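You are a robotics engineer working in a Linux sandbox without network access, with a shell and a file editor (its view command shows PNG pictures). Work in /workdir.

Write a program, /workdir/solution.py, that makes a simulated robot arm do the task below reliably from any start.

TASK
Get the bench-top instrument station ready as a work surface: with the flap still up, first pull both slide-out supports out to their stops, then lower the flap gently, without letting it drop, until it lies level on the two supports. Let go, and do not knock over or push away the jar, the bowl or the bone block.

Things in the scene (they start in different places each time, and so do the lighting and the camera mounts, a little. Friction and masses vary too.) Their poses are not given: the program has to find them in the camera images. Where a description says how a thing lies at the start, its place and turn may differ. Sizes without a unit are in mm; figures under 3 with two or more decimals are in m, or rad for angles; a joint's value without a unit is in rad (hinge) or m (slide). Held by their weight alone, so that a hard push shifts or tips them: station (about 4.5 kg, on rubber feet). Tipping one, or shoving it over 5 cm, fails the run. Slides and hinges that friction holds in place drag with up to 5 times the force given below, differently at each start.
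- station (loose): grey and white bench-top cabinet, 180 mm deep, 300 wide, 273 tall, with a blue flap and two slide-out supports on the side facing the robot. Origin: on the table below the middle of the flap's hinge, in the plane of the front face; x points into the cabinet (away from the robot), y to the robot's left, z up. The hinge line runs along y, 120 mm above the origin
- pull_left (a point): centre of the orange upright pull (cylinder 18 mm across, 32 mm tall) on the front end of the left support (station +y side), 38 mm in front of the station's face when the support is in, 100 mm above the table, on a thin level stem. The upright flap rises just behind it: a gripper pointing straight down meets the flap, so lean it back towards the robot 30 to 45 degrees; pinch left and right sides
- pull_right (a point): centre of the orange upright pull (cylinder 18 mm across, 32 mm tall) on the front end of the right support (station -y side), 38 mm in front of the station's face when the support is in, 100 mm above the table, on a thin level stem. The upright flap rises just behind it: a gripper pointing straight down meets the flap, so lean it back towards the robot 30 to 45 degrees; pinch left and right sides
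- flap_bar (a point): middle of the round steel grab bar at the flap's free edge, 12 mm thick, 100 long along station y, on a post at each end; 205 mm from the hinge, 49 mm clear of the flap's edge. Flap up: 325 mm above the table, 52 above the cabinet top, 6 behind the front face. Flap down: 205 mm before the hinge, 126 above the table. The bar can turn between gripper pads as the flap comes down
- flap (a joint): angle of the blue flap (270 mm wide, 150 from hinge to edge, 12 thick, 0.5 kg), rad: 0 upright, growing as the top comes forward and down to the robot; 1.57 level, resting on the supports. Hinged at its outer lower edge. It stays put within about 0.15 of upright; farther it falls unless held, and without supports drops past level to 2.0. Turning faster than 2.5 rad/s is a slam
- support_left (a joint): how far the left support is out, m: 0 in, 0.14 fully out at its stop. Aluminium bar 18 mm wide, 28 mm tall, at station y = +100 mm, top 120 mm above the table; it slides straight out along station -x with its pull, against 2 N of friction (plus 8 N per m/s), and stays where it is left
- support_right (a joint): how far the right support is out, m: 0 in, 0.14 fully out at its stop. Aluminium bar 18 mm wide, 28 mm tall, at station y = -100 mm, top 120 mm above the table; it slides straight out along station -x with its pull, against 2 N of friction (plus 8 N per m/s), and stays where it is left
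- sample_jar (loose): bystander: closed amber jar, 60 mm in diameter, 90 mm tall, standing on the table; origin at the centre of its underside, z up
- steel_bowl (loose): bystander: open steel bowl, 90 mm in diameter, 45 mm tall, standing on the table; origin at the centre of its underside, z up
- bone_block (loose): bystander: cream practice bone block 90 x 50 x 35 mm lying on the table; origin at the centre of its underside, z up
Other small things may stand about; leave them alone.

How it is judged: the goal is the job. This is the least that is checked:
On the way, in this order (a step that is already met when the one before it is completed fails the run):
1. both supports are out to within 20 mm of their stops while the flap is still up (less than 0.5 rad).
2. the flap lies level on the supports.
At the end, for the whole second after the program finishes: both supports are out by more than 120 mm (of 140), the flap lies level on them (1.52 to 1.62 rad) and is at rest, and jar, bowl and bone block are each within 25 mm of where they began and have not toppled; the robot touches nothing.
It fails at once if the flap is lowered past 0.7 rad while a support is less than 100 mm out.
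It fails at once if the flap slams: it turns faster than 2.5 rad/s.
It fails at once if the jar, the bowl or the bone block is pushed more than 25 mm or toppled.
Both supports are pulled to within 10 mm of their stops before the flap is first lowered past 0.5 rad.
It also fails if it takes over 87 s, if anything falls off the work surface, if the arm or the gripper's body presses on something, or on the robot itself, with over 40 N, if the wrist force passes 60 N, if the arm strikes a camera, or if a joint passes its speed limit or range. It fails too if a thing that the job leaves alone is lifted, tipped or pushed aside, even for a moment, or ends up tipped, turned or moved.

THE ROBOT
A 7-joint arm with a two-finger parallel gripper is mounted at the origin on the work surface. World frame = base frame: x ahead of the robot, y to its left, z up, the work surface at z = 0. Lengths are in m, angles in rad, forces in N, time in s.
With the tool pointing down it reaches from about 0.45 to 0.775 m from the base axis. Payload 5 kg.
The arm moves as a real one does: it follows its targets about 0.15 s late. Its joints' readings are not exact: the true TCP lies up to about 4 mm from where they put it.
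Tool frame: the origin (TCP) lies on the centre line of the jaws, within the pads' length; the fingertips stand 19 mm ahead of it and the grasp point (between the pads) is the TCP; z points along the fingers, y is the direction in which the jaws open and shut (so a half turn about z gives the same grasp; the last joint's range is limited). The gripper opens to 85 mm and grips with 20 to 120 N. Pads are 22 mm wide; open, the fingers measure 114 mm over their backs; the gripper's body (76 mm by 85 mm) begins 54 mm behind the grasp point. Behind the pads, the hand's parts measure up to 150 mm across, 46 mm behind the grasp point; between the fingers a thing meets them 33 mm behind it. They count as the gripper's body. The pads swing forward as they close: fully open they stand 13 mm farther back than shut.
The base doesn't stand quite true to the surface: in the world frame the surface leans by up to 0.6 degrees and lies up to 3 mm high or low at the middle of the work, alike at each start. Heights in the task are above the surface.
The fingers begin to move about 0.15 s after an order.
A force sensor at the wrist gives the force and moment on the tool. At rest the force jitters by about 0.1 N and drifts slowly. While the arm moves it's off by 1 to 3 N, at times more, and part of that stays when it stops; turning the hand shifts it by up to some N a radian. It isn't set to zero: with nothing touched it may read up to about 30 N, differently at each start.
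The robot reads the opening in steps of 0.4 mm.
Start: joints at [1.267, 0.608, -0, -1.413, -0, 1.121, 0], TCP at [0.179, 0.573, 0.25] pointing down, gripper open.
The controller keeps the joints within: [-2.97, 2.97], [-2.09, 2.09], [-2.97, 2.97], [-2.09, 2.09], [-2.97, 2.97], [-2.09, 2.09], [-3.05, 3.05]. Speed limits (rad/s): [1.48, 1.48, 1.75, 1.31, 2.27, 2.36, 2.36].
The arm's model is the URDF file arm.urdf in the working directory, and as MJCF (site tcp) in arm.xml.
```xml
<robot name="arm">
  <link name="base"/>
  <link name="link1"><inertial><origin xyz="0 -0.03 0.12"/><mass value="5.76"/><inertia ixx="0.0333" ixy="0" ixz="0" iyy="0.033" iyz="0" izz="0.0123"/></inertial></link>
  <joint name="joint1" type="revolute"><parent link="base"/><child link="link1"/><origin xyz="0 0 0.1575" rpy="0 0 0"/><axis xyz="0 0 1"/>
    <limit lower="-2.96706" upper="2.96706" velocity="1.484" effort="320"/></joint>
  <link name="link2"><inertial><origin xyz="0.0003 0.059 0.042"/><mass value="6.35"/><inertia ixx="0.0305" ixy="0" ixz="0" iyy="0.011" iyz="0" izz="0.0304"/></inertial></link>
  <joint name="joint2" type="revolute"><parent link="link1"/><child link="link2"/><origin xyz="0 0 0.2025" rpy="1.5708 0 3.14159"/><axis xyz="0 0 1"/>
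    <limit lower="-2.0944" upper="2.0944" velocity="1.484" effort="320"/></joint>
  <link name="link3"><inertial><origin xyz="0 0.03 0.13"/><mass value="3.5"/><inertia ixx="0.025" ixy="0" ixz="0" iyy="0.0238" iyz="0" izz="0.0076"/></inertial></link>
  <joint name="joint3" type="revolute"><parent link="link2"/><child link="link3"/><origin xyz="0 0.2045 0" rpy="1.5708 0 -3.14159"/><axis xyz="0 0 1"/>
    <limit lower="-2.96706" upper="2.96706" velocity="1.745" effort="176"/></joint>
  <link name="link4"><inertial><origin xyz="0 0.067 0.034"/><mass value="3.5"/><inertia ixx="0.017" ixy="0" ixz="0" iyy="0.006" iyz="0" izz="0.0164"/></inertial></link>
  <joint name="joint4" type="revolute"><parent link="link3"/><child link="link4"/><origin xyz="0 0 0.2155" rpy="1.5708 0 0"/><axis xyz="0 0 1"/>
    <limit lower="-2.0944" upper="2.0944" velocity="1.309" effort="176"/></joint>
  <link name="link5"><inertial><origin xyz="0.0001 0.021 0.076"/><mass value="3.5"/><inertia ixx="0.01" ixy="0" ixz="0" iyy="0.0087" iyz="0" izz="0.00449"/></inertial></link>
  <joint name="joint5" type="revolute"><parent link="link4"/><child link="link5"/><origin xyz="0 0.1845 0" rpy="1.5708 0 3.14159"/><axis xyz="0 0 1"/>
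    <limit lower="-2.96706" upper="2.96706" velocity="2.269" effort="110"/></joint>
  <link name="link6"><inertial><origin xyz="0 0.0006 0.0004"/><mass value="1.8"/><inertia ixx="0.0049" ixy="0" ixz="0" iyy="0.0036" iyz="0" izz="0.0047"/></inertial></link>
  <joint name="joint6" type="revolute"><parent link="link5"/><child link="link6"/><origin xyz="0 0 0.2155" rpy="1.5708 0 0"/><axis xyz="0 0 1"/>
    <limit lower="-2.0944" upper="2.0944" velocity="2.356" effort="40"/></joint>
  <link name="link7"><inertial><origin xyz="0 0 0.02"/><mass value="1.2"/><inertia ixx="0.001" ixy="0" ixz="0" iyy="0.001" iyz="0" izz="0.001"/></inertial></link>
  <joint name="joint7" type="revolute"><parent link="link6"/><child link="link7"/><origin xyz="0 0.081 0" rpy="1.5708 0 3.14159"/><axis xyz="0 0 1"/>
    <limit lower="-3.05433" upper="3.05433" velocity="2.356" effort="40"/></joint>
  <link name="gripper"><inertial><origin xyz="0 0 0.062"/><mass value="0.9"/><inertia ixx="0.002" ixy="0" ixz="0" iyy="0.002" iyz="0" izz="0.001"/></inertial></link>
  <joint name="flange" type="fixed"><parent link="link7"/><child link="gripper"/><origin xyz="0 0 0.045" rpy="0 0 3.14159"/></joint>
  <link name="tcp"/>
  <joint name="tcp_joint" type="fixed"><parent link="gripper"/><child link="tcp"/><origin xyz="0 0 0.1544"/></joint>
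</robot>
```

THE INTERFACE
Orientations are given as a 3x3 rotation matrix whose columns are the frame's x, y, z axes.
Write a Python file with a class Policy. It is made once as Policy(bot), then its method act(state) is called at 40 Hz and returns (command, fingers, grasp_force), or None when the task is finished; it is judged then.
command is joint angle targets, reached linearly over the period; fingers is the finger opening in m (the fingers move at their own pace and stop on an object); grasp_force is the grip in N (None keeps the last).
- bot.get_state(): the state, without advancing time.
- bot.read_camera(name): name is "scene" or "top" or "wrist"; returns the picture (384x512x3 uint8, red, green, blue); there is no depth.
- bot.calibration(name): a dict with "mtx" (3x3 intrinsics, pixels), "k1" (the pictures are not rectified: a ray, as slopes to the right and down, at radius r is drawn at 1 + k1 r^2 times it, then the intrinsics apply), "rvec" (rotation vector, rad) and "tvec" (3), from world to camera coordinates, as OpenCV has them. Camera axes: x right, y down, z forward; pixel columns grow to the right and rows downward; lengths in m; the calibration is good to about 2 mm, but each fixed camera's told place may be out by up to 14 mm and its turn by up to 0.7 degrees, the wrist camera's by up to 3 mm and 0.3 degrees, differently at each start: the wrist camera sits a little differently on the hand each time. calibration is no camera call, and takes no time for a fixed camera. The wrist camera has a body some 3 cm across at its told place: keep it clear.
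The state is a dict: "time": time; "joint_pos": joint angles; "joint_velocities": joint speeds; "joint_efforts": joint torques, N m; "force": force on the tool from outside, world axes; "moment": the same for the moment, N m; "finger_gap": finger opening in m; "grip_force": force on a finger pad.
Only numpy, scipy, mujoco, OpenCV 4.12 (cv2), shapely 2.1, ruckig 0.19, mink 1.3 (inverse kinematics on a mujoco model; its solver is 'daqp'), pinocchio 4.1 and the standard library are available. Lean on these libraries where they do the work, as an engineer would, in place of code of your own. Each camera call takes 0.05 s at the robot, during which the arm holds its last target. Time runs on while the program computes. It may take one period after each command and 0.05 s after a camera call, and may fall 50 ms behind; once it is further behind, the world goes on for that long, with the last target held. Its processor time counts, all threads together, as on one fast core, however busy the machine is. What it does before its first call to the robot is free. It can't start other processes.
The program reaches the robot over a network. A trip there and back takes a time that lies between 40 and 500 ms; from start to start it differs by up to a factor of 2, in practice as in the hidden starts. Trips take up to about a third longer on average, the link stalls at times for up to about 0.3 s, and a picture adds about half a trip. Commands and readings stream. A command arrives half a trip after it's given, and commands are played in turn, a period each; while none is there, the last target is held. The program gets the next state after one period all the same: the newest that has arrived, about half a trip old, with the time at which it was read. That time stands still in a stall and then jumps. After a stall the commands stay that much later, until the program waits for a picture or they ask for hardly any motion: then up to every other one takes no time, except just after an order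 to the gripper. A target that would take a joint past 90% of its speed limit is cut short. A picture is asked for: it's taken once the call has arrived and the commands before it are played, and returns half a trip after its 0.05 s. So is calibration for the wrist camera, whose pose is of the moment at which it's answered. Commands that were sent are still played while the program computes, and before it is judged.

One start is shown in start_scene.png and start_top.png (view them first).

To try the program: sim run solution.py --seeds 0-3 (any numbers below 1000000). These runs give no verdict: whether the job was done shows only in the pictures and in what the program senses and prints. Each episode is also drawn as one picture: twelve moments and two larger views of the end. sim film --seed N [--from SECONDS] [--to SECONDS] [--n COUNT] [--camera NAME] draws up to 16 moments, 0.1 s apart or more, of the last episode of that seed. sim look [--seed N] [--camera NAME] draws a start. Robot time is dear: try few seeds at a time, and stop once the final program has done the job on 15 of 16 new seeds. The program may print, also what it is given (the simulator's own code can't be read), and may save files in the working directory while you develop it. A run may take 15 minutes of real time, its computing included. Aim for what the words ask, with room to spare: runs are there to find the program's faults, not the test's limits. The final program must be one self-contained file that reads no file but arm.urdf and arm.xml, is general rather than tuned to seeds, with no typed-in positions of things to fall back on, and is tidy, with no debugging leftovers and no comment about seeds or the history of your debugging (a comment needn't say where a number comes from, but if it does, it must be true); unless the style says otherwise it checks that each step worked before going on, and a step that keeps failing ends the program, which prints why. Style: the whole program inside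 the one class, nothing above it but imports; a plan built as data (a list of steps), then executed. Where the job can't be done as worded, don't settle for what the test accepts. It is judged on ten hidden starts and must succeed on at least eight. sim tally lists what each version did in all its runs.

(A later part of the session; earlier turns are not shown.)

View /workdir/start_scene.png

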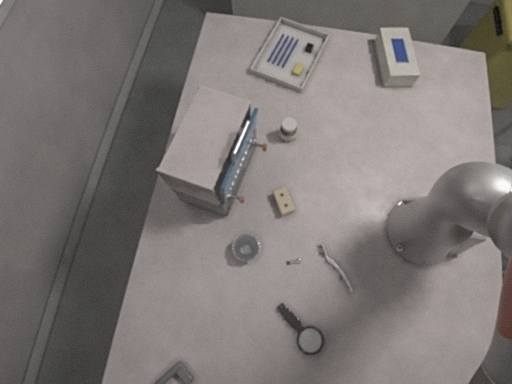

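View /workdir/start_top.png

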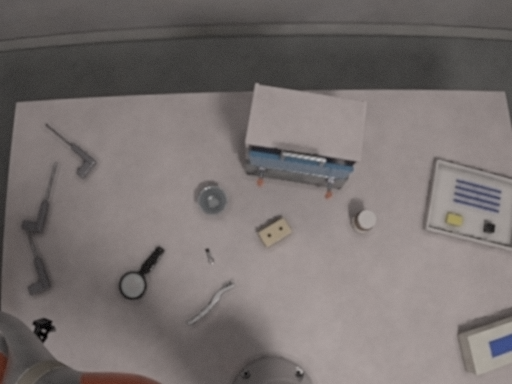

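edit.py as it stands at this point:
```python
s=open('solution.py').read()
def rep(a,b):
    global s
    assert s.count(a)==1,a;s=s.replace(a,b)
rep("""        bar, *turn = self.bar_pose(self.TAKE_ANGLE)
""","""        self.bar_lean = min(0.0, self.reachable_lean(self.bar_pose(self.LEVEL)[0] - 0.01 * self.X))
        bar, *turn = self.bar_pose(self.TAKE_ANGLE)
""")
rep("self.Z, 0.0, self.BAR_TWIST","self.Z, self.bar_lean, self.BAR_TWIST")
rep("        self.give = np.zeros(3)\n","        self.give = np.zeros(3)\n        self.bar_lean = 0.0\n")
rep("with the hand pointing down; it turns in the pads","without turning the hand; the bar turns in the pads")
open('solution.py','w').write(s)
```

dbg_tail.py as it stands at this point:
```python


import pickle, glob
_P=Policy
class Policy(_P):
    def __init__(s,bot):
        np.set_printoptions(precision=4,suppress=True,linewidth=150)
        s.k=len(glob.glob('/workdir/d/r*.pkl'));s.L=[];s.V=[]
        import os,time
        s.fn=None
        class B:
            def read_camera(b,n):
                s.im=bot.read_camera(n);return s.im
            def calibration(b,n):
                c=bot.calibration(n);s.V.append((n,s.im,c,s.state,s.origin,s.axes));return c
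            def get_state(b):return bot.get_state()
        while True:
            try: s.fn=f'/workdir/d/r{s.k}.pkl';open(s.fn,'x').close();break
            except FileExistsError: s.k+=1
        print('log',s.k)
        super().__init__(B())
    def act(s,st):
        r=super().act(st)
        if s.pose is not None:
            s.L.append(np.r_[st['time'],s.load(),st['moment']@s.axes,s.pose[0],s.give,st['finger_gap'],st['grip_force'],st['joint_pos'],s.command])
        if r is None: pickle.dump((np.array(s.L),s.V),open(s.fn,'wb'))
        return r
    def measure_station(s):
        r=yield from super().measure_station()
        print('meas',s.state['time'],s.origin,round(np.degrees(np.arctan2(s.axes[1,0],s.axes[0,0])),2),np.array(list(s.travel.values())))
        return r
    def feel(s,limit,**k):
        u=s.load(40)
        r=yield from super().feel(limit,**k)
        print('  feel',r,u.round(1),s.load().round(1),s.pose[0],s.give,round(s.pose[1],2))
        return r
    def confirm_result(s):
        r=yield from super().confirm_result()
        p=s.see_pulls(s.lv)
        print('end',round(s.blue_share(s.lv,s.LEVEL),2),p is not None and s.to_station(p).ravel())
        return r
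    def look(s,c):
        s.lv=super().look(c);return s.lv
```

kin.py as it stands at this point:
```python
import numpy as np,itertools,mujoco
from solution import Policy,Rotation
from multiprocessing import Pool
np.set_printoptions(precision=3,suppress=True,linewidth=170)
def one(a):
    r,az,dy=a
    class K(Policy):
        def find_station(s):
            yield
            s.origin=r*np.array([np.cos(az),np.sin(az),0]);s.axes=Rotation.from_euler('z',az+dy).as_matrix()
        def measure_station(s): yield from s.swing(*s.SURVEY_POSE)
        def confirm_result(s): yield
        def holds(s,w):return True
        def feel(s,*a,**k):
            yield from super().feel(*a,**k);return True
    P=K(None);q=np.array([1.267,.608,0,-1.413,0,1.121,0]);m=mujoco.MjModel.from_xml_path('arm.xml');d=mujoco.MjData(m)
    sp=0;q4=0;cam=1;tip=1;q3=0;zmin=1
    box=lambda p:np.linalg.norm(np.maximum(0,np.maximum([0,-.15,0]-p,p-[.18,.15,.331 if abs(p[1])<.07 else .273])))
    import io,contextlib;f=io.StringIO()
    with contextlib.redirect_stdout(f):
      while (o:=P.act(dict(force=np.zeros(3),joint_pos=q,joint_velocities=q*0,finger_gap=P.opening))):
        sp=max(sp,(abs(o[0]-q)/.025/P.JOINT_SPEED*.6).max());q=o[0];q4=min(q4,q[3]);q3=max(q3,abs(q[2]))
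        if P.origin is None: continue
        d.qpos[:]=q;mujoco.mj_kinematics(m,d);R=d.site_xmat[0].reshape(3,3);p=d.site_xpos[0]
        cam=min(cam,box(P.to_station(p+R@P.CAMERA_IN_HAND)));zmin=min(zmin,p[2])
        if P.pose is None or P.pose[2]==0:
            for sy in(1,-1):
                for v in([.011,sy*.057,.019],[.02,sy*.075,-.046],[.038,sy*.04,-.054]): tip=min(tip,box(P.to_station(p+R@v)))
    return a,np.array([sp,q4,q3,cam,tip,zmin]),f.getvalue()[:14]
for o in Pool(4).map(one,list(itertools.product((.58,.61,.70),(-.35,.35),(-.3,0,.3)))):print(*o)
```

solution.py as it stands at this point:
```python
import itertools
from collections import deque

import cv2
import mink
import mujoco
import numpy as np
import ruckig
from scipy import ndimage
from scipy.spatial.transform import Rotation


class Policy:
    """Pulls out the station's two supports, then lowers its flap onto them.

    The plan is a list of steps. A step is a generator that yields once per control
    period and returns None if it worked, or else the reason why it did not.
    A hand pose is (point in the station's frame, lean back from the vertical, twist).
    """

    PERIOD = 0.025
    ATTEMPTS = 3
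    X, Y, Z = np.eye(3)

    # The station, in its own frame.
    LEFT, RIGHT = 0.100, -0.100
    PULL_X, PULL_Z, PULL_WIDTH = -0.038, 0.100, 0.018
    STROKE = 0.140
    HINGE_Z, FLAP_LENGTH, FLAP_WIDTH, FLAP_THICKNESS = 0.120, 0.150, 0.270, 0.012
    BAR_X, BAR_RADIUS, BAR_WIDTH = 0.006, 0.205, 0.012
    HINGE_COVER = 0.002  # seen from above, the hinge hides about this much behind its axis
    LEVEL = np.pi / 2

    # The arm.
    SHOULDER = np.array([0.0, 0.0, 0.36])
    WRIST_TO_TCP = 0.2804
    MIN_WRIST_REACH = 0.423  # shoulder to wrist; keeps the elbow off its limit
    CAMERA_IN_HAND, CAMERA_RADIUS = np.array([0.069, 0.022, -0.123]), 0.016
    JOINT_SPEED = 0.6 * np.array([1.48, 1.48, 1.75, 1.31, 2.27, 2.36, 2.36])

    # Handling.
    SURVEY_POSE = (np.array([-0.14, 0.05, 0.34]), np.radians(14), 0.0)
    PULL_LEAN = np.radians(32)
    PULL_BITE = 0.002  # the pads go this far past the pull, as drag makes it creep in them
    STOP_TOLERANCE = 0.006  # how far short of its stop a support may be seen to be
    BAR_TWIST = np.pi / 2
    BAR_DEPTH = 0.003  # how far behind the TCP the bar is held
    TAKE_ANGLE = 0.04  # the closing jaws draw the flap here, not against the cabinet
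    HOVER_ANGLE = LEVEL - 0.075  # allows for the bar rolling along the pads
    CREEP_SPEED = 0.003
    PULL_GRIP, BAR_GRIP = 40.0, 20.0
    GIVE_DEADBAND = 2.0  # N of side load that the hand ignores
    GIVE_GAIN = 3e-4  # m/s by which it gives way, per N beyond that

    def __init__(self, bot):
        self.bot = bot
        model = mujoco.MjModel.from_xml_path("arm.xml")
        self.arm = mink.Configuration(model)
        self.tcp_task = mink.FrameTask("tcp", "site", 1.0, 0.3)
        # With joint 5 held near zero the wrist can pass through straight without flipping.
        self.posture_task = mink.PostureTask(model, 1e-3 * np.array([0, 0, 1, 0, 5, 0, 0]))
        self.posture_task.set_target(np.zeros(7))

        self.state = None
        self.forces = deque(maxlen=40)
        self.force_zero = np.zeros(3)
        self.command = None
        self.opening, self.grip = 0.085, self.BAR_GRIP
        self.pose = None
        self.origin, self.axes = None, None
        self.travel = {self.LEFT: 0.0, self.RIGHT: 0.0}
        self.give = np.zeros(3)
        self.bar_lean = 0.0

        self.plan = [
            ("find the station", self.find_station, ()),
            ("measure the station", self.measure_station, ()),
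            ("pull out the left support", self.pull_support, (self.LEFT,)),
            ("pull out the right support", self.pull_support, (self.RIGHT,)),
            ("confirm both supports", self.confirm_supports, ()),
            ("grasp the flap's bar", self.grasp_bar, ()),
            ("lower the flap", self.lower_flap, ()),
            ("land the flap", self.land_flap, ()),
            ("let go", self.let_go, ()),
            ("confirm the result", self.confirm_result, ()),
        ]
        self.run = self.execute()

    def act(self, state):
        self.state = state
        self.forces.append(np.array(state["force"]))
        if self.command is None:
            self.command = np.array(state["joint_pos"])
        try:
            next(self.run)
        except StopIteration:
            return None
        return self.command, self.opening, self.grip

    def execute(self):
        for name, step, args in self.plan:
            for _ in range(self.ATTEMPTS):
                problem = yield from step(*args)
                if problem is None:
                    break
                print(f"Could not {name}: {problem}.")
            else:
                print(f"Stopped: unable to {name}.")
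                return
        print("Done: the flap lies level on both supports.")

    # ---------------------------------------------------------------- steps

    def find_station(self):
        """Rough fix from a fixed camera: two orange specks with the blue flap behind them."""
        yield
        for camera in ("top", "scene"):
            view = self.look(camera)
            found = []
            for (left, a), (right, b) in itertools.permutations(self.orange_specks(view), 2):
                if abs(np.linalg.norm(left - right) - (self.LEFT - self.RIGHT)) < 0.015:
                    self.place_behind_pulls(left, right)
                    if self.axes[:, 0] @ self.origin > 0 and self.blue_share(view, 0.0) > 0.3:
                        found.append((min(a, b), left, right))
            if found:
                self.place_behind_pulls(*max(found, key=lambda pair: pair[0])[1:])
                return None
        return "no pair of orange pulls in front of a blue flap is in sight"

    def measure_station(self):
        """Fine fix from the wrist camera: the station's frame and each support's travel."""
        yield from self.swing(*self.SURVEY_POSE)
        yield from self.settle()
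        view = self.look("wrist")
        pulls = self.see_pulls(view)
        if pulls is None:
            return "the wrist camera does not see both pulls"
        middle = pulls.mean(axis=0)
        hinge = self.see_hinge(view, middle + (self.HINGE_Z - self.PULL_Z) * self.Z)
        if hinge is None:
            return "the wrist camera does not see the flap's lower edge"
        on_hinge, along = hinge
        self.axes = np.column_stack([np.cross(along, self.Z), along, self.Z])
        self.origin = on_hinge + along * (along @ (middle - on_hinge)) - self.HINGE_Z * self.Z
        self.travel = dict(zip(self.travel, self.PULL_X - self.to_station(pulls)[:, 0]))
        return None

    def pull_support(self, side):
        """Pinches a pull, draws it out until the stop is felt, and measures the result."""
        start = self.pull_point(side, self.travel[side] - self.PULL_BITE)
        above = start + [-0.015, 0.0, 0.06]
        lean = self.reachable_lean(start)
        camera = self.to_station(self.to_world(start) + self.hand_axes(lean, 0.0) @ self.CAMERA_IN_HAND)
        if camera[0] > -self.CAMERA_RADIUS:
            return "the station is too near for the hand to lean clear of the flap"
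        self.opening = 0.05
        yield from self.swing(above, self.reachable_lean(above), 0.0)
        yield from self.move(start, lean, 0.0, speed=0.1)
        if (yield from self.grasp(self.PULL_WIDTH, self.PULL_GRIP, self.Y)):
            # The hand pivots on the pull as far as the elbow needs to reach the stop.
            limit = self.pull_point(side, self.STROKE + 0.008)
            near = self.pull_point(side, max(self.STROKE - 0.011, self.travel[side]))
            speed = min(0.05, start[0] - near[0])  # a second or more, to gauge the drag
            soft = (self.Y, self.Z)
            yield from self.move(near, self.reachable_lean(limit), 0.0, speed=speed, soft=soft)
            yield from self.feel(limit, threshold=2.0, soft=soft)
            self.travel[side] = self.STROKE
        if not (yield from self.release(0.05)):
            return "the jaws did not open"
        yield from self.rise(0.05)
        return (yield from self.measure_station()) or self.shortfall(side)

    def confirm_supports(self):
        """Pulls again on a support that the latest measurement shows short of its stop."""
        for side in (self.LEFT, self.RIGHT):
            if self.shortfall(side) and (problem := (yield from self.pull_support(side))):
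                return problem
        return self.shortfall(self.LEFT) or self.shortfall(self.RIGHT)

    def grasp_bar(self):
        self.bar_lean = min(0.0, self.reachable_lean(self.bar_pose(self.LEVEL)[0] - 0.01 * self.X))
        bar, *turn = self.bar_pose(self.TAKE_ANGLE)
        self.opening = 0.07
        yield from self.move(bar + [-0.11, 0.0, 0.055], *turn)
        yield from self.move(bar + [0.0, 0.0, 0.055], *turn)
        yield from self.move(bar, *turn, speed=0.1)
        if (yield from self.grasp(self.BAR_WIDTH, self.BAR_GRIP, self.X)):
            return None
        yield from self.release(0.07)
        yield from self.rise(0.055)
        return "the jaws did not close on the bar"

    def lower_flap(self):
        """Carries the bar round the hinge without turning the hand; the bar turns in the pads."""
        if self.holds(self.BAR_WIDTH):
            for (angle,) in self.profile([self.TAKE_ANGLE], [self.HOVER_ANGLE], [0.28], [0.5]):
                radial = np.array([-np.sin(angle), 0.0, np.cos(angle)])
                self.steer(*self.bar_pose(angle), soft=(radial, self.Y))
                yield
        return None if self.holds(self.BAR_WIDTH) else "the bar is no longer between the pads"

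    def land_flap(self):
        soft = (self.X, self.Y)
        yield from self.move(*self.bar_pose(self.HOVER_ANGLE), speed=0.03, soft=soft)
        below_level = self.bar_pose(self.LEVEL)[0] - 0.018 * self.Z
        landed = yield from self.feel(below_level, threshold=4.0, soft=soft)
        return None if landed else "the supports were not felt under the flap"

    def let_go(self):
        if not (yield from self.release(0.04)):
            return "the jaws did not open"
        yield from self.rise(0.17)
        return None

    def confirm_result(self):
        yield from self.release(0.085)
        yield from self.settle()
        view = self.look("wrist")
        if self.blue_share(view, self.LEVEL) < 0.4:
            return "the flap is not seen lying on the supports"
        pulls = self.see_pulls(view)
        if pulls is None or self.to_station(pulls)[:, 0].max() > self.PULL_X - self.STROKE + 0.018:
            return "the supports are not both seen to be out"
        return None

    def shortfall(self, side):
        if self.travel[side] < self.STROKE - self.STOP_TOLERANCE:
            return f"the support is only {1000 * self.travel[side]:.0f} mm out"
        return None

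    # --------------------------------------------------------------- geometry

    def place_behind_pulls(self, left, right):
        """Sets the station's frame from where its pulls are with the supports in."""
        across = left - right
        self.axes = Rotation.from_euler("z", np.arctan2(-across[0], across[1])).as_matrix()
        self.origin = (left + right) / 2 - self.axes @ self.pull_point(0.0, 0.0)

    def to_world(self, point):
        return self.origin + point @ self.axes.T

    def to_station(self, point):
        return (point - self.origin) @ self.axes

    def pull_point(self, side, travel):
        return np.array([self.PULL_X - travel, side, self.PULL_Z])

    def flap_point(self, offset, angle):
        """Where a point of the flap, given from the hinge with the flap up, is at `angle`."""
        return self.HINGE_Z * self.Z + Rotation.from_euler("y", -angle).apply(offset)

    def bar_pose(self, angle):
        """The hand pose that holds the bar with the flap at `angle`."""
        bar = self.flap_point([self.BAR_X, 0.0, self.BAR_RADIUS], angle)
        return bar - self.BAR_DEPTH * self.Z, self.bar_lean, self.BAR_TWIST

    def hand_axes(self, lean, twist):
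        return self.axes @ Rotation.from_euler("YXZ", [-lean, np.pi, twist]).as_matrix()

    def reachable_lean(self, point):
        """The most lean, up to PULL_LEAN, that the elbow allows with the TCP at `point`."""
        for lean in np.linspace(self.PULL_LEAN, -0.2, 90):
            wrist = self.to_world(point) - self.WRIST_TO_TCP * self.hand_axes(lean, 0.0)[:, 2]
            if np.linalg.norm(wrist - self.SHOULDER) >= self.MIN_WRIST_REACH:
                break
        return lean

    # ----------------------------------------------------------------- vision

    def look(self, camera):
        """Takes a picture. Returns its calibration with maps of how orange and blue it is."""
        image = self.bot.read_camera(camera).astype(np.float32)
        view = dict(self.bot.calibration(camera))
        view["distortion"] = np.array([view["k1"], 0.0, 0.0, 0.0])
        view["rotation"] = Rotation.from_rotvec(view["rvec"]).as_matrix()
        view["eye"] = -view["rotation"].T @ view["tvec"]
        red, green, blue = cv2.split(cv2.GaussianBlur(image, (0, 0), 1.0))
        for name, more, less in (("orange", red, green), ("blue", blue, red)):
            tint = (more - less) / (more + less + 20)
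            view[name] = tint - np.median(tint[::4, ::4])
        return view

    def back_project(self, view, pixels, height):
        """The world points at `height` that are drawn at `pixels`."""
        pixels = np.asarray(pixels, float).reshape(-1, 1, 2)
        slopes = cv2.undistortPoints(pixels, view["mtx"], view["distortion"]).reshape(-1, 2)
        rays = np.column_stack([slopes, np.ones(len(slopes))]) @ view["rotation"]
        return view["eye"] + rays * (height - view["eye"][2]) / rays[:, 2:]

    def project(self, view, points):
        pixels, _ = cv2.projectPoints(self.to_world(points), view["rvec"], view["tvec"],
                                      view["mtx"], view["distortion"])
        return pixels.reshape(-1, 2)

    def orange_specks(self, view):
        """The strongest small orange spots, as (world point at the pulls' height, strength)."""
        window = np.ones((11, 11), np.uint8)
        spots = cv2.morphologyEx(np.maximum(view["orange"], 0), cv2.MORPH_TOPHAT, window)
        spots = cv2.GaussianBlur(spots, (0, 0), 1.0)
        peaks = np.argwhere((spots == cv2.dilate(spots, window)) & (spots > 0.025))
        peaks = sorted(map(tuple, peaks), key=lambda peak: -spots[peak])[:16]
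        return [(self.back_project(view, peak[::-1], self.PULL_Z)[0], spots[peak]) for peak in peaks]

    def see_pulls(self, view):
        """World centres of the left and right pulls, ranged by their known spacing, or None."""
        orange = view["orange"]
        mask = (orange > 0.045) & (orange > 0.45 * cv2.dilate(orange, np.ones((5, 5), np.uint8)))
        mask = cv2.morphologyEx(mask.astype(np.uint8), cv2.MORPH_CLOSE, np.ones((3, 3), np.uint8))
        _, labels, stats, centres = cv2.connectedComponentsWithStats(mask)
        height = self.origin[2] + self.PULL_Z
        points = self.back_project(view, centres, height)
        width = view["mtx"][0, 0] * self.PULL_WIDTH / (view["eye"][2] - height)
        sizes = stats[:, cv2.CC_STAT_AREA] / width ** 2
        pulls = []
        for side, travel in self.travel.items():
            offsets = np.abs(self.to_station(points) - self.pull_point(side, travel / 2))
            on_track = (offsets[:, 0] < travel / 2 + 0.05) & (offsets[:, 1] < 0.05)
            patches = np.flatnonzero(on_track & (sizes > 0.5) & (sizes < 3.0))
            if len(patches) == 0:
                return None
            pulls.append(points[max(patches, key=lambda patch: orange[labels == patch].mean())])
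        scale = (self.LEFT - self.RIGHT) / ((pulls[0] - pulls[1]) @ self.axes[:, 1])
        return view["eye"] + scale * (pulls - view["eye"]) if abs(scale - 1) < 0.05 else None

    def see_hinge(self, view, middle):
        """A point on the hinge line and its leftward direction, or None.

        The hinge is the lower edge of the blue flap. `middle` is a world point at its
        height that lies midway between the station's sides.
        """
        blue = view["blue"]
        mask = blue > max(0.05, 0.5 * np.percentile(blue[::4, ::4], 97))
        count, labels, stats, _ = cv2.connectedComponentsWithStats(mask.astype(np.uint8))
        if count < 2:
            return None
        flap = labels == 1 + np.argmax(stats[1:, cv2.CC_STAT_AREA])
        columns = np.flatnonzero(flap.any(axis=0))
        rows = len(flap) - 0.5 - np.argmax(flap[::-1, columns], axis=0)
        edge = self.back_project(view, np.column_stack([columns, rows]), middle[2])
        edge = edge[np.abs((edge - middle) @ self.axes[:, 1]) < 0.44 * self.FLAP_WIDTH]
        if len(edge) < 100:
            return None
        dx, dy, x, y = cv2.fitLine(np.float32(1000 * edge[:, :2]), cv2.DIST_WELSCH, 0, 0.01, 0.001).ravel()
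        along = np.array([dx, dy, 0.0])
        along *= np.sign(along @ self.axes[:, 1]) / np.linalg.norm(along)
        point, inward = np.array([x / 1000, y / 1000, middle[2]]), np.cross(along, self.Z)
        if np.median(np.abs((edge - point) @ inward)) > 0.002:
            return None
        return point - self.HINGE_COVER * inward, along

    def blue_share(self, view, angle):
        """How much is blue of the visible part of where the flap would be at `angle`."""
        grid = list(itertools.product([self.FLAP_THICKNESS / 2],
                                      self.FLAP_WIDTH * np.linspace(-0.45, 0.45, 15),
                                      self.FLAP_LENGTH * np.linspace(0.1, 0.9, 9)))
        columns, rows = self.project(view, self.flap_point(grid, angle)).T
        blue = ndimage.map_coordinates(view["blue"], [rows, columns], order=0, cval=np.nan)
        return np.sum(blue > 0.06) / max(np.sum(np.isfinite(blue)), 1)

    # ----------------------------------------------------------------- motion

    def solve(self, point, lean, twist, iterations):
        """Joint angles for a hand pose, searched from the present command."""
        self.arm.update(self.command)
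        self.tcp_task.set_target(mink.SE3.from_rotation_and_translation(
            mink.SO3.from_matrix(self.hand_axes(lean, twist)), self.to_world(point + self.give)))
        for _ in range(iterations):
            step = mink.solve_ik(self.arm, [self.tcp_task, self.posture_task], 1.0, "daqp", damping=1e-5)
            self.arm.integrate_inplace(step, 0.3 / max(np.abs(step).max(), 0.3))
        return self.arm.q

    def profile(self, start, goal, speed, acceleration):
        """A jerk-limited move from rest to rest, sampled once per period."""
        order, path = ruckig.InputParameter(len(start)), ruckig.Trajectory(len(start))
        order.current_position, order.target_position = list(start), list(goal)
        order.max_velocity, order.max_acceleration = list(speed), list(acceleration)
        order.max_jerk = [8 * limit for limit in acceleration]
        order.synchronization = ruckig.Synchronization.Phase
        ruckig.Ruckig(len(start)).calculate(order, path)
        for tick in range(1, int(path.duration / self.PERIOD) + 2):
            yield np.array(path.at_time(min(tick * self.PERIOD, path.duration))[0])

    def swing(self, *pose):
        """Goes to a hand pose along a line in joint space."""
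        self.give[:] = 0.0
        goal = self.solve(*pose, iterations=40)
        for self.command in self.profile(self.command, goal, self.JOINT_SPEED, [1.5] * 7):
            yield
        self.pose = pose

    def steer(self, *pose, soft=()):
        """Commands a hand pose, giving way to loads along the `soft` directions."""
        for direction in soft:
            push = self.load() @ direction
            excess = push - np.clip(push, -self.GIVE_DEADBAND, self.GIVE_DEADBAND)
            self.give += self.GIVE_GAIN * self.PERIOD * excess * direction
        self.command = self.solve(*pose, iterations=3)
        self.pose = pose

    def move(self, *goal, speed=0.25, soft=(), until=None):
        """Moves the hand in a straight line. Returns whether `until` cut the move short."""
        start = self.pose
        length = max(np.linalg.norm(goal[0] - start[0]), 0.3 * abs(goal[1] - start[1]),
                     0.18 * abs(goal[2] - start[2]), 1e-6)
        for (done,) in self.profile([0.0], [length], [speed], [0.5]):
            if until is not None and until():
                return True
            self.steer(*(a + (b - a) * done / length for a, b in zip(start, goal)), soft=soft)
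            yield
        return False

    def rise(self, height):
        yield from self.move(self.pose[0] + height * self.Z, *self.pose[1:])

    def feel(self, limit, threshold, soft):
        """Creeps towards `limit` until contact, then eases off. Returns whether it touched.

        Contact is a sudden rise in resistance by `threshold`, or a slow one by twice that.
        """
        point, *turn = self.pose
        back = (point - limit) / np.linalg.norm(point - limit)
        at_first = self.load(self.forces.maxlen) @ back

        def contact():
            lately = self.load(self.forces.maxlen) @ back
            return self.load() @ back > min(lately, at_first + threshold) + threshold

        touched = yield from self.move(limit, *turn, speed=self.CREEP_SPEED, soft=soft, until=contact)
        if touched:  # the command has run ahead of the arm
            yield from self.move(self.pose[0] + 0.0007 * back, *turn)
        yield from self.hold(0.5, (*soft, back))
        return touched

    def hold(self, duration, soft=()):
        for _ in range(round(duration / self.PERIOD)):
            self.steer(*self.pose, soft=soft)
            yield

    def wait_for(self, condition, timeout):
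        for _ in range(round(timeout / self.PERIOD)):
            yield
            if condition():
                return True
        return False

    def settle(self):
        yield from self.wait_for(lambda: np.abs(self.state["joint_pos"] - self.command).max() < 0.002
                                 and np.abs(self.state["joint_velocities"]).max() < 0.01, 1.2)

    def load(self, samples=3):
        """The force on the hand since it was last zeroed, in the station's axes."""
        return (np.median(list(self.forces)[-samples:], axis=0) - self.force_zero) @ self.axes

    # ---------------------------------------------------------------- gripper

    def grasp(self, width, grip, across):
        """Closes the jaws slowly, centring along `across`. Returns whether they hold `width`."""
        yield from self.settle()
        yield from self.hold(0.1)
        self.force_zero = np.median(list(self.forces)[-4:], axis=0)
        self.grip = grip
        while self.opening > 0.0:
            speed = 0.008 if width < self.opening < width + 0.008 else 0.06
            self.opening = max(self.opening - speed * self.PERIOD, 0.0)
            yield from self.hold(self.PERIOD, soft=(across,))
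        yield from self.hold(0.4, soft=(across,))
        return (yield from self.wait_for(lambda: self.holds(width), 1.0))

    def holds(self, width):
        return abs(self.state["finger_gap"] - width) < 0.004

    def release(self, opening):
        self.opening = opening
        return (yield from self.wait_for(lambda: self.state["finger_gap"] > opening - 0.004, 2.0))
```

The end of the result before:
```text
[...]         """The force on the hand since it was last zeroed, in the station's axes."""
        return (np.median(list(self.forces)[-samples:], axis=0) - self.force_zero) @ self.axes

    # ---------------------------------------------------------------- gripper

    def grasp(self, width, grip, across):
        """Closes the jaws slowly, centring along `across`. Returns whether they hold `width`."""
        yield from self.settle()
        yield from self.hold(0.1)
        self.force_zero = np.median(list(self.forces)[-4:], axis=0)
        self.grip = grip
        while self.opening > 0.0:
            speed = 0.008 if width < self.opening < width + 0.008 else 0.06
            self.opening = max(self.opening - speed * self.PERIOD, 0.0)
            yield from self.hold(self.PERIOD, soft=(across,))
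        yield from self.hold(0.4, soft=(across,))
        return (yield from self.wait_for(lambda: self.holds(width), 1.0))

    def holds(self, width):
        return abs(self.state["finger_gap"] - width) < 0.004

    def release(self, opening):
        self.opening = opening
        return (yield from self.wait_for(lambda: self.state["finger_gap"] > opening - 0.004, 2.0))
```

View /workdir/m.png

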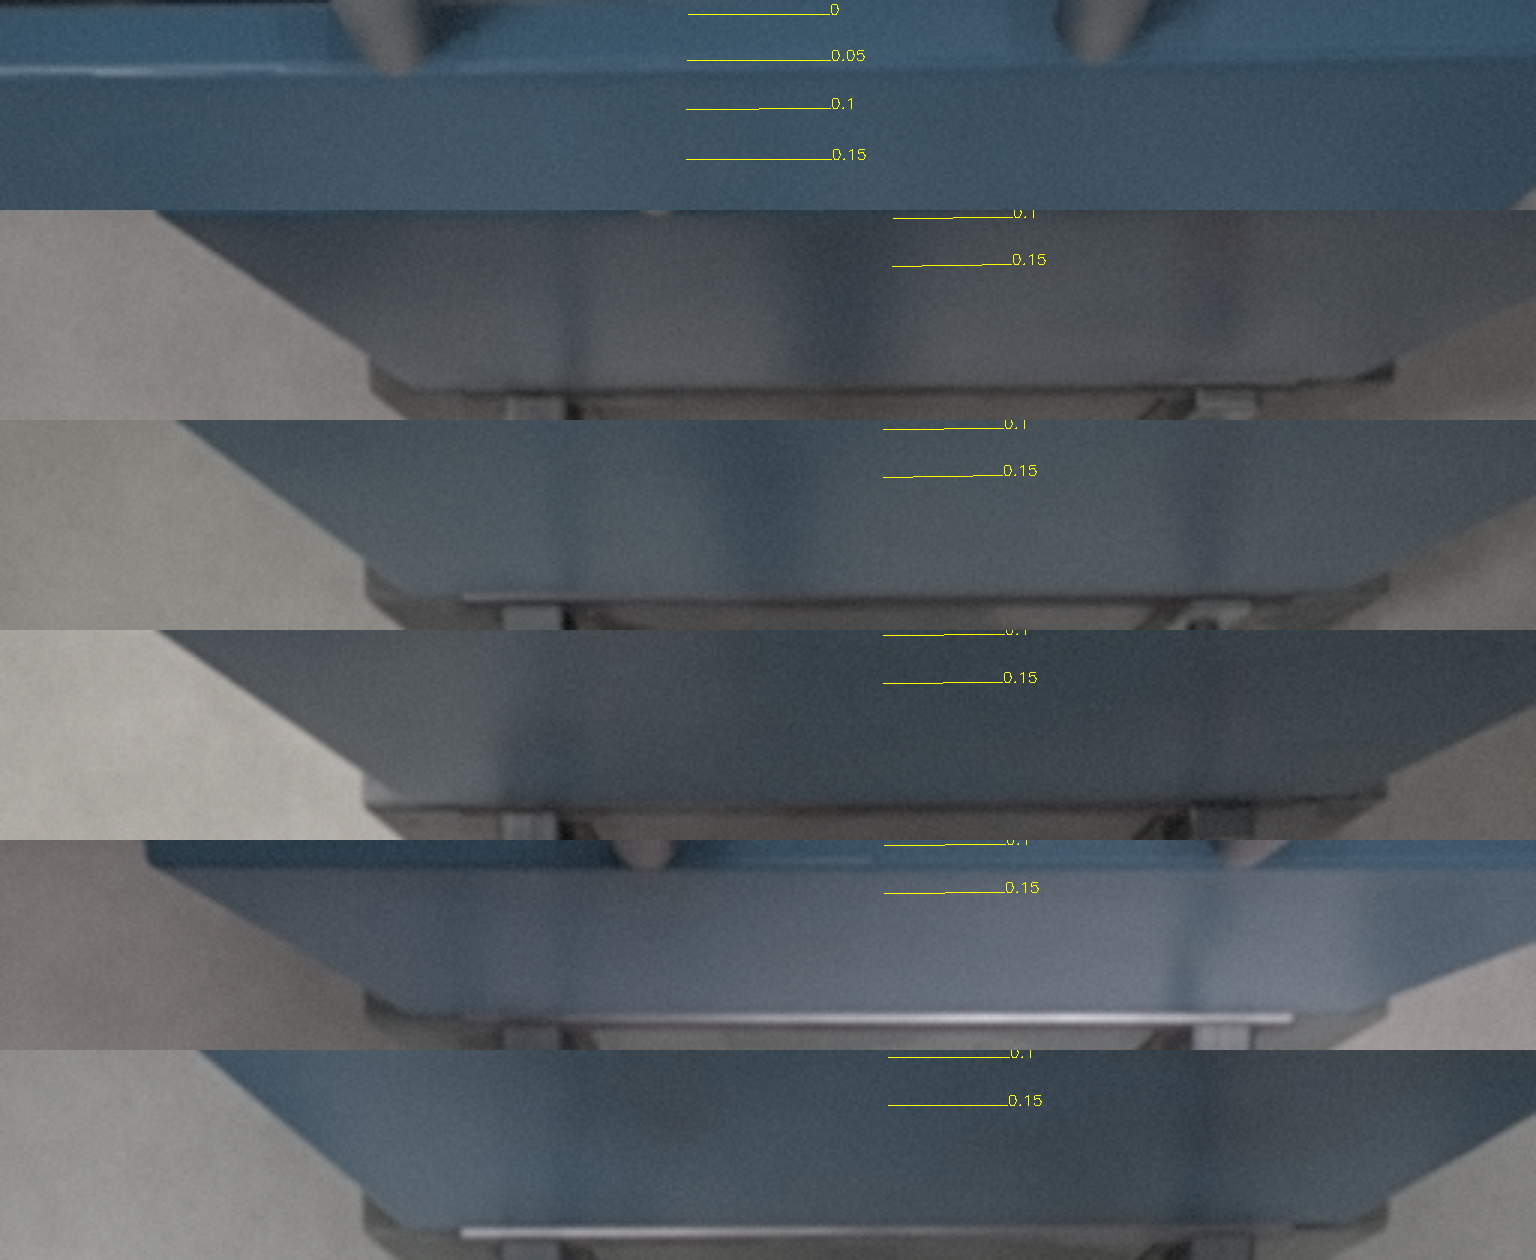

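```bash
cd /workdir; cat > t7.py <<'E'
import pickle,numpy as np,cv2,sys
from scipy import ndimage
from solution import Policy
np.set_printoptions(precision=3,suppress=True,linewidth=170)
class B:
    def read_camera(s,n):return v[1]
    def calibration(s,n):return v[2]
P=Policy(B())
for k in sys.argv[1:]:
    L,V=pickle.load(open(f'd/r{k}.pkl','rb'))
    for i in(1,2,3):
        v=V[i];P.origin,P.axes=V[i+1][4:];w=P.look('wrist');o=[]
        for x in(.007,-.004,-.012):
            c,r=P.project(w,np.array([[x,y,.12] for y in np.linspace(-.115,.115,60)])).T
            o.append(np.percentile(ndimage.map_coordinates(w['blue'],[r,c],order=1),[5,50,95]))
        print(k,i,round(.5*np.percentile(w['blue'],97),3),*o)
E
python t7.py 1 2 3 4 5 6
```

```text
1 1 0.061 [0.086 0.097 0.114] [0.006 0.009 0.031] [0.002 0.005 0.017]
1 2 0.069 [0.084 0.097 0.13 ] [0.009 0.012 0.039] [0.003 0.007 0.034]
1 3 0.072 [0.086 0.098 0.127] [0.008 0.012 0.038] [0.004 0.008 0.037]
2 1 0.046 [0.056 0.061 0.076] [-0.003  0.003  0.027] [-0.001  0.001  0.017]
2 2 0.046 [0.056 0.064 0.102] [-0.002  0.004  0.028] [-0.001  0.002  0.025]
2 3 0.052 [0.055 0.064 0.1  ] [-0.001  0.006  0.028] [0.    0.003 0.03 ]
3 1 0.061 [0.1   0.112 0.131] [0.006 0.011 0.042] [0.005 0.011 0.047]
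3 2 0.061 [0.089 0.1   0.13 ] [0.006 0.012 0.04 ] [0.006 0.012 0.044]
3 3 0.065 [0.092 0.102 0.13 ] [0.009 0.013 0.045] [0.006 0.012 0.051]
4 1 0.069 [0.112 0.13  0.149] [0.006 0.012 0.053] [0.009 0.013 0.038]
4 2 0.067 [0.101 0.121 0.14 ] [0.007 0.013 0.048] [0.01  0.014 0.037]
4 3 0.068 [0.1   0.125 0.138] [0.005 0.012 0.046] [0.01  0.014 0.054]
5 1 0.065 [0.112 0.125 0.143] [0.018 0.027 0.04 ] [0.014 0.023 0.048]
5 2 0.07 [0.097 0.106 0.128] [0.019 0.026 0.051] [0.017 0.024 0.051]
5 3 0.072 [0.099 0.107 0.136] [0.02  0.026 0.055] [0.017 0.022 0.05 ]
6 1 0.069 [0.123 0.141 0.16 ] [0.003 0.007 0.036] [0.001 0.004 0.052]
6 2 0.072 [0.108 0.118 0.147] [-0.     0.005  0.035] [0.001 0.004 0.042]
6 3 0.074 [0.11  0.118 0.149] [0.    0.006 0.036] [0.001 0.003 0.042]
```

```bash
cd /workdir; cat > edit.py <<'E'
s=open('solution.py').read()
def rep(a,b):
    global s
    assert s.count(a)==1,a;s=s.replace(a,b)
def between(a,b,new):
    global s
    i=s.index(a);j=s.index(b,i) if b else len(s);s=s[:i]+new+s[j:]
rep("""    A hand pose is (point in the station's frame, lean back from the vertical, twist).
""","""    A hand pose is (point, swivel, lean, twist) in the station's frame: the hand points
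    down, is swivelled about the vertical, leant back, and twisted about its own axis.
""")
rep("""    LEVEL = np.pi / 2
""","""    AJAR, LEVEL = 0.15, np.pi / 2  # the flap stays up as far as AJAR
""")
rep("MIN_WRIST_REACH = 0.423","MIN_WRIST_REACH = 0.421")
rep("    CAMERA_IN_HAND,","    JOINT_MARGIN = 0.015\n    CAMERA_IN_HAND,")
rep("""    SURVEY_POSE = (np.array([-0.14, 0.05, 0.34]), np.radians(14), 0.0)
    PULL_LEAN = np.radians(32)
""","""    SURVEY_POINTS = np.array([[-0.14, 0.045, 0.34], [-0.125, 0.03, 0.40], [-0.17, 0.065, 0.40]])
    SURVEY_LEAN = np.radians(17)
    PULL_LEAN = np.radians(32)
    PULL_SWIVELS = np.radians([0, -5, -10, -15])  # each takes the camera farther from the flap
    PULL_OPENING, FULL_OPENING = 0.044, 0.085
""")
rep("""        self.arm = mink""","""        model.jnt_range[:] += [self.JOINT_MARGIN, -self.JOINT_MARGIN]
        self.arm = mink""")
rep("self.opening, self.grip = 0.085,","self.opening, self.grip = self.FULL_OPENING,")
between("    def measure_station","    def confirm_supports",'''    def measure_station(self):
        """Fine fix from the wrist camera, from the first viewpoint that serves."""
        for point in self.SURVEY_POINTS:
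            yield from self.swing(point, 0.0, min(self.SURVEY_LEAN, self.reachable_lean(point)), 0.0)
            yield from self.settle()
            problem = self.fit_station(self.look("wrist"))
            if problem is None:
                break
        return problem

    def pull_support(self, side):
        """Pinches a pull, draws it out until the stop is felt, and measures the result."""
        start = self.pull_point(side, self.travel[side] - self.PULL_BITE)
        swivel = self.clear_swivel(start)
        if swivel is None:
            return "the station is too near for the hand to lean clear of the flap"

        def turn(point):
            return swivel, self.reachable_lean(point, swivel), 0.0

        above = start + [-0.02, 0.0, 0.06]
        self.opening = self.PULL_OPENING
        yield from self.swing(above, *turn(above))
        yield from self.move(start, *turn(start), speed=0.1)
        if (yield from self.grasp(self.PULL_WIDTH, self.PULL_GRIP, self.Y)):
            # The hand pivots on the pull as far as the elbow needs to reach the stop.
            limit = self.pull_point(side, self.STROKE + 0.008)
            near = self.pull_point(side, max(self.STROKE - 0.011, self.travel[side]))
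            speed = min(0.05, start[0] - near[0])  # a second or more, to gauge the drag
            soft = (self.Y, self.Z)
            yield from self.move(near, *turn(limit), speed=speed, soft=soft)
            yield from self.feel(limit, threshold=2.0, soft=soft)
            self.travel[side] = self.STROKE
        if not (yield from self.release(self.PULL_OPENING)):
            return "the jaws did not open"
        yield from self.rise(0.05)
        return (yield from self.measure_station()) or self.shortfall(side)

''')
rep("self.opening = 0.07\n","self.opening = self.FULL_OPENING\n")
rep("self.release(0.07)","self.release(self.FULL_OPENING)")
rep("self.release(0.085)","self.release(self.FULL_OPENING)")
rep("- 0.018 * self.Z","- 0.022 * self.Z")
rep("""        return None if landed""","""        yield from self.hold(0.3, soft=(self.X, self.Y, self.Z))
        return None if landed""")
rep("self.Z, self.bar_lean,","self.Z, 0.0, self.bar_lean,")
between("    def hand_axes","    # ------",'''    def hand_axes(self, swivel, lean, twist):
        turn = Rotation.from_euler("ZYX", [swivel, -lean, np.pi]) * Rotation.from_euler("z", twist)
        return self.axes @ turn.as_matrix()

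    def reachable_lean(self, point, swivel=0.0):
        """The most lean, up to PULL_LEAN, that the elbow allows with the TCP at `point`."""
        leans = np.linspace(-0.2, self.PULL_LEAN, 200)
        fingers = np.column_stack([np.cos(swivel) * np.sin(leans), np.sin(swivel) * np.sin(leans),
                                   -np.cos(leans)])
        reach = np.linalg.norm(self.to_world(point - self.WRIST_TO_TCP * fingers) - self.SHOULDER, axis=1)
        return leans[reach >= self.MIN_WRIST_REACH].max(initial=leans[0])

    def clear_swivel(self, point):
        """The least swivel that keeps the camera off a flap that is ajar, with the TCP at `point`.

        Failing that, the most swivel, or None if not even an upright flap would be cleared.
        """
        for swivel in self.PULL_SWIVELS:
            hand = self.hand_axes(swivel, self.reachable_lean(point, swivel), 0.0)
            x, _, z = self.to_station(self.to_world(point) + hand @ self.CAMERA_IN_HAND)
            clearance = -x - self.CAMERA_RADIUS
            if clearance > self.AJAR * (z - self.HINGE_Z) + 0.004:
                break
        return swivel if clearance > 0 else None

''')
rep('''    def see_pulls(''','''    def fit_station(self, view):
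        """Sets the station's frame and each support's travel. Returns None, or why it could not."""
        pulls = self.see_pulls(view)
        if pulls is None:
            return "the wrist camera does not see both pulls"
        middle = pulls.mean(axis=0) + (self.HINGE_Z - self.PULL_Z) * self.Z
        for blueness in (0.045, 0.032, 0.065):  # the glossy flap pales with the light
            hinge = self.see_hinge(view, middle, blueness)
            if hinge is not None:
                on_hinge, along = hinge
                self.axes = np.column_stack([np.cross(along, self.Z), along, self.Z])
                self.origin = on_hinge + along * (along @ (middle - on_hinge)) - self.HINGE_Z * self.Z
                self.travel = dict(zip(self.travel, self.PULL_X - self.to_station(pulls)[:, 0]))
                return None
        return "the wrist camera does not see the flap's lower edge"

    def see_pulls(''')
rep("def see_hinge(self, view, middle)","def see_hinge(self, view, middle, blueness)")
rep("""        blue = view["blue"]
        mask = blue > max(0.05, 0.5 * np.percentile(blue[::4, ::4], 97))
        count, labels, stats, _ = cv2.connectedComponentsWithStats(mask.astype(np.uint8))
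""","""        count, labels, stats, _ = cv2.connectedComponentsWithStats(np.uint8(view["blue"] > blueness))
""")
rep("""        edge = self.back_project(view, np.column_stack([columns, rows]), middle[2])
        edge = edge[np.abs((edge - middle)""","""        outline = self.back_project(view, np.column_stack([columns, rows]), middle[2])
        edge = outline[np.abs((outline - middle)""")
rep("""        if np.median(np.abs((edge - point) @ inward)) > 0.002:
""","""        straight = outline[np.abs((outline - point) @ inward) < 0.002]
        if len(straight) < 0.6 * len(edge) or abs(np.ptp(straight @ along) - self.FLAP_WIDTH) > 0.03:
""")
rep("def solve(self, point, lean, twist, iterations)","def solve(self, point, *turn, iterations)")
rep("self.hand_axes(lean, twist)), self","self.hand_axes(*turn)), self")
rep("0.0007 * back","0.0005 * back")
rep("self.hold(0.5, (*soft, back))","self.hold(0.2, soft)")
between("        while self.opening > 0.0:","        yield from self.hold(0.4","""        for _ in range(round(5.0 / self.PERIOD)):
            if self.opening < width:
                break
            if abs(self.load() @ across) < 3 * self.GIVE_DEADBAND:
                self.opening -= (0.008 if self.opening < width + 0.008 else 0.06) * self.PERIOD
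            yield from self.hold(self.PERIOD, soft=(across, self.Z))
        self.opening = 0.0
""")
rep("self.hold(0.4, soft=(across,))","self.hold(0.5, soft=(across, self.Z))")
open('solution.py','w').write(s)
E
python edit.py
sed -i 's/round(s.pose\[1\],2)/np.round(s.pose[1:3],2)/' dbg_tail.py
cat > t8.py <<'E'
import pickle,numpy as np,sys
from solution import Policy
np.set_printoptions(precision=4,suppress=True,linewidth=170)
class B:
    def read_camera(s,n):return v[1]
    def calibration(s,n):return v[2]
for k in sys.argv[1:]:
    P=Policy(B());L,V=pickle.load(open(f'd/r{k}.pkl','rb'));v=V[0];list(P.find_station())
    for v in V[1:4]:
        w=P.look('wrist');r=P.fit_station(w)
        print(k,r,P.origin,round(np.degrees(np.arcsin(P.axes[1,0])),2),np.array(list(P.travel.values())),[P.see_hinge(w,P.origin+[0,0,.12],b) is not None for b in(.032,.045,.065)])
E
python t8.py 1 2 3 4 5 6
sed -i 's/def measure_station(s): yield from s.swing(\*s.SURVEY_POSE)/def look(s,c):pass\n        def fit_station(s,v):pass/; s/\[.011,sy\*.057,.019\]/[.011,sy*(P.opening\/2+.015),.019]/; s/(.58,.61,.70),(-.35,.35),(-.3,0,.3)/(.59,.60,.63,.70),(-.3,.3),(-.27,0,.27)/' kin.py; python kin.py
```

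```text
1 None [0.6531 0.1656 0.0068] 24.61 [0.0025 0.0044] [True, True, True]
1 the wrist camera does not see both pulls [0.6531 0.1656 0.0068] 24.61 [0.0025 0.0044] [True, True, True]
1 the wrist camera does not see both pulls [0.6531 0.1656 0.0068] 24.61 [0.0025 0.0044] [True, True, True]
2 None [ 0.5986 -0.0954  0.0057] -21.13 [0.0093 0.0038] [True, True, False]
2 the wrist camera does not see both pulls [ 0.5986 -0.0954  0.0057] -21.13 [0.0093 0.0038] [True, True, False]
2 the wrist camera does not see both pulls [ 0.5986 -0.0954  0.0057] -21.13 [0.0093 0.0038] [True, True, False]
3 None [0.6209 0.0738 0.0066] -6.81 [ 0.0163 -0.0019] [True, True, True]
3 the wrist camera does not see both pulls [0.6209 0.0738 0.0066] -6.81 [ 0.0163 -0.0019] [True, True, True]
3 the wrist camera does not see both pulls [0.6209 0.0738 0.0066] -6.81 [ 0.0163 -0.0019] [True, True, True]
4 None [ 0.6169 -0.0869  0.0075] 4.82 [0.0167 0.005 ] [True, True, True]
4 the wrist camera does not see both pulls [ 0.6169 -0.0869  0.0075] 4.82 [0.0167 0.005 ] [True, True, True]
4 the wrist camera does not see both pulls [ 0.6169 -0.0869  0.0075] 4.82 [0.0167 0.005 ] [True, True, True]
5 None [0.6873 0.0018 0.0052] -7.67 [0.0014 0.0153] [True, True, True]
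5 the wrist camera does not see both pulls [0.6873 0.0018 0.0052] -7.67 [0.0014 0.0153] [True, True, True]
5 the wrist camera does not see both pulls [0.6873 0.0018 0.0052] -7.67 [0.0014 0.0153] [True, True, True]
6 None [ 0.6276 -0.0391  0.0086] -1.22 [0.0229 0.01  ] [True, True, True]
6 the wrist camera does not see both pulls [ 0.6276 -0.0391  0.0086] -1.22 [0.0229 0.01  ] [True, True, True]
6 the wrist camera does not see both pulls [ 0.6276 -0.0391  0.0086] -1.22 [0.0229 0.01  ] [True, True, True]
(0.59, -0.3, -0.27) [ 1.267 -2.067  0.602  0.035  0.124  0.1  ] Done: the flap
(0.59, -0.3, 0) [ 1.295 -2.067  0.251  0.041  0.11   0.1  ] Done: the flap
(0.59, -0.3, 0.27) [ 1.511 -2.066  0.602  0.03   0.07   0.1  ] Done: the flap
(0.59, 0.3, -0.27) [ 1.267 -2.067  0.602  0.035  0.123  0.1  ] Done: the flap
(0.59, 0.3, 0) [ 1.295 -2.067  0.251  0.041  0.095  0.1  ] Done: the flap
(0.59, 0.3, 0.27) [ 1.511 -2.066  0.602  0.03   0.046  0.1  ] Done: the flap
(0.6, -0.3, -0.27) [ 1.332 -2.068  0.586  0.041  0.124  0.1  ] Done: the flap
(0.6, -0.3, 0) [ 1.344 -2.062  0.268  0.043  0.112  0.1  ] Done: the flap
(0.6, -0.3, 0.27) [ 1.559 -2.067  0.586  0.036  0.071  0.1  ] Done: the flap
(0.6, 0.3, -0.27) [ 1.332 -2.068  0.586  0.041  0.123  0.1  ] Done: the flap
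(0.6, 0.3, 0) [ 1.344 -2.062  0.268  0.043  0.099  0.1  ] Done: the flap
(0.6, 0.3, 0.27) [ 1.559 -2.067  0.586  0.036  0.049  0.1  ] Done: the flap
(0.63, -0.3, -0.27) [ 1.395 -2.063  0.54   0.043  0.     0.1  ] Done: the flap
(0.63, -0.3, 0) [ 1.451 -2.062  0.269  0.043  0.116  0.1  ] Done: the flap
(0.63, -0.3, 0.27) [ 1.55  -2.063  0.54   0.043  0.     0.1  ] Done: the flap
(0.63, 0.3, -0.27) [ 1.395 -2.063  0.54   0.043  0.     0.1  ] Done: the flap
(0.63, 0.3, 0) [ 1.451 -2.062  0.269  0.043  0.108  0.1  ] Done: the flap
(0.63, 0.3, 0.27) [ 1.55  -2.063  0.54   0.043  0.     0.1  ] Done: the flap
(0.7, -0.3, -0.27) [ 1.434 -2.064  0.644  0.043  0.     0.1  ] Done: the flap
(0.7, -0.3, 0) [ 1.471 -2.064  0.199  0.043  0.     0.1  ] Done: the flap
(0.7, -0.3, 0.27) [ 1.523 -2.064  0.644  0.043  0.     0.1  ] Done: the flap
(0.7, 0.3, -0.27) [ 1.434 -2.064  0.644  0.043  0.     0.1  ] Done: the flap
(0.7, 0.3, 0) [ 1.471 -2.064  0.199  0.043  0.     0.1  ] Done: the flap
(0.7, 0.3, 0.27) [ 1.523 -2.064  0.644  0.043  0.     0.1  ] Done: the flap
```

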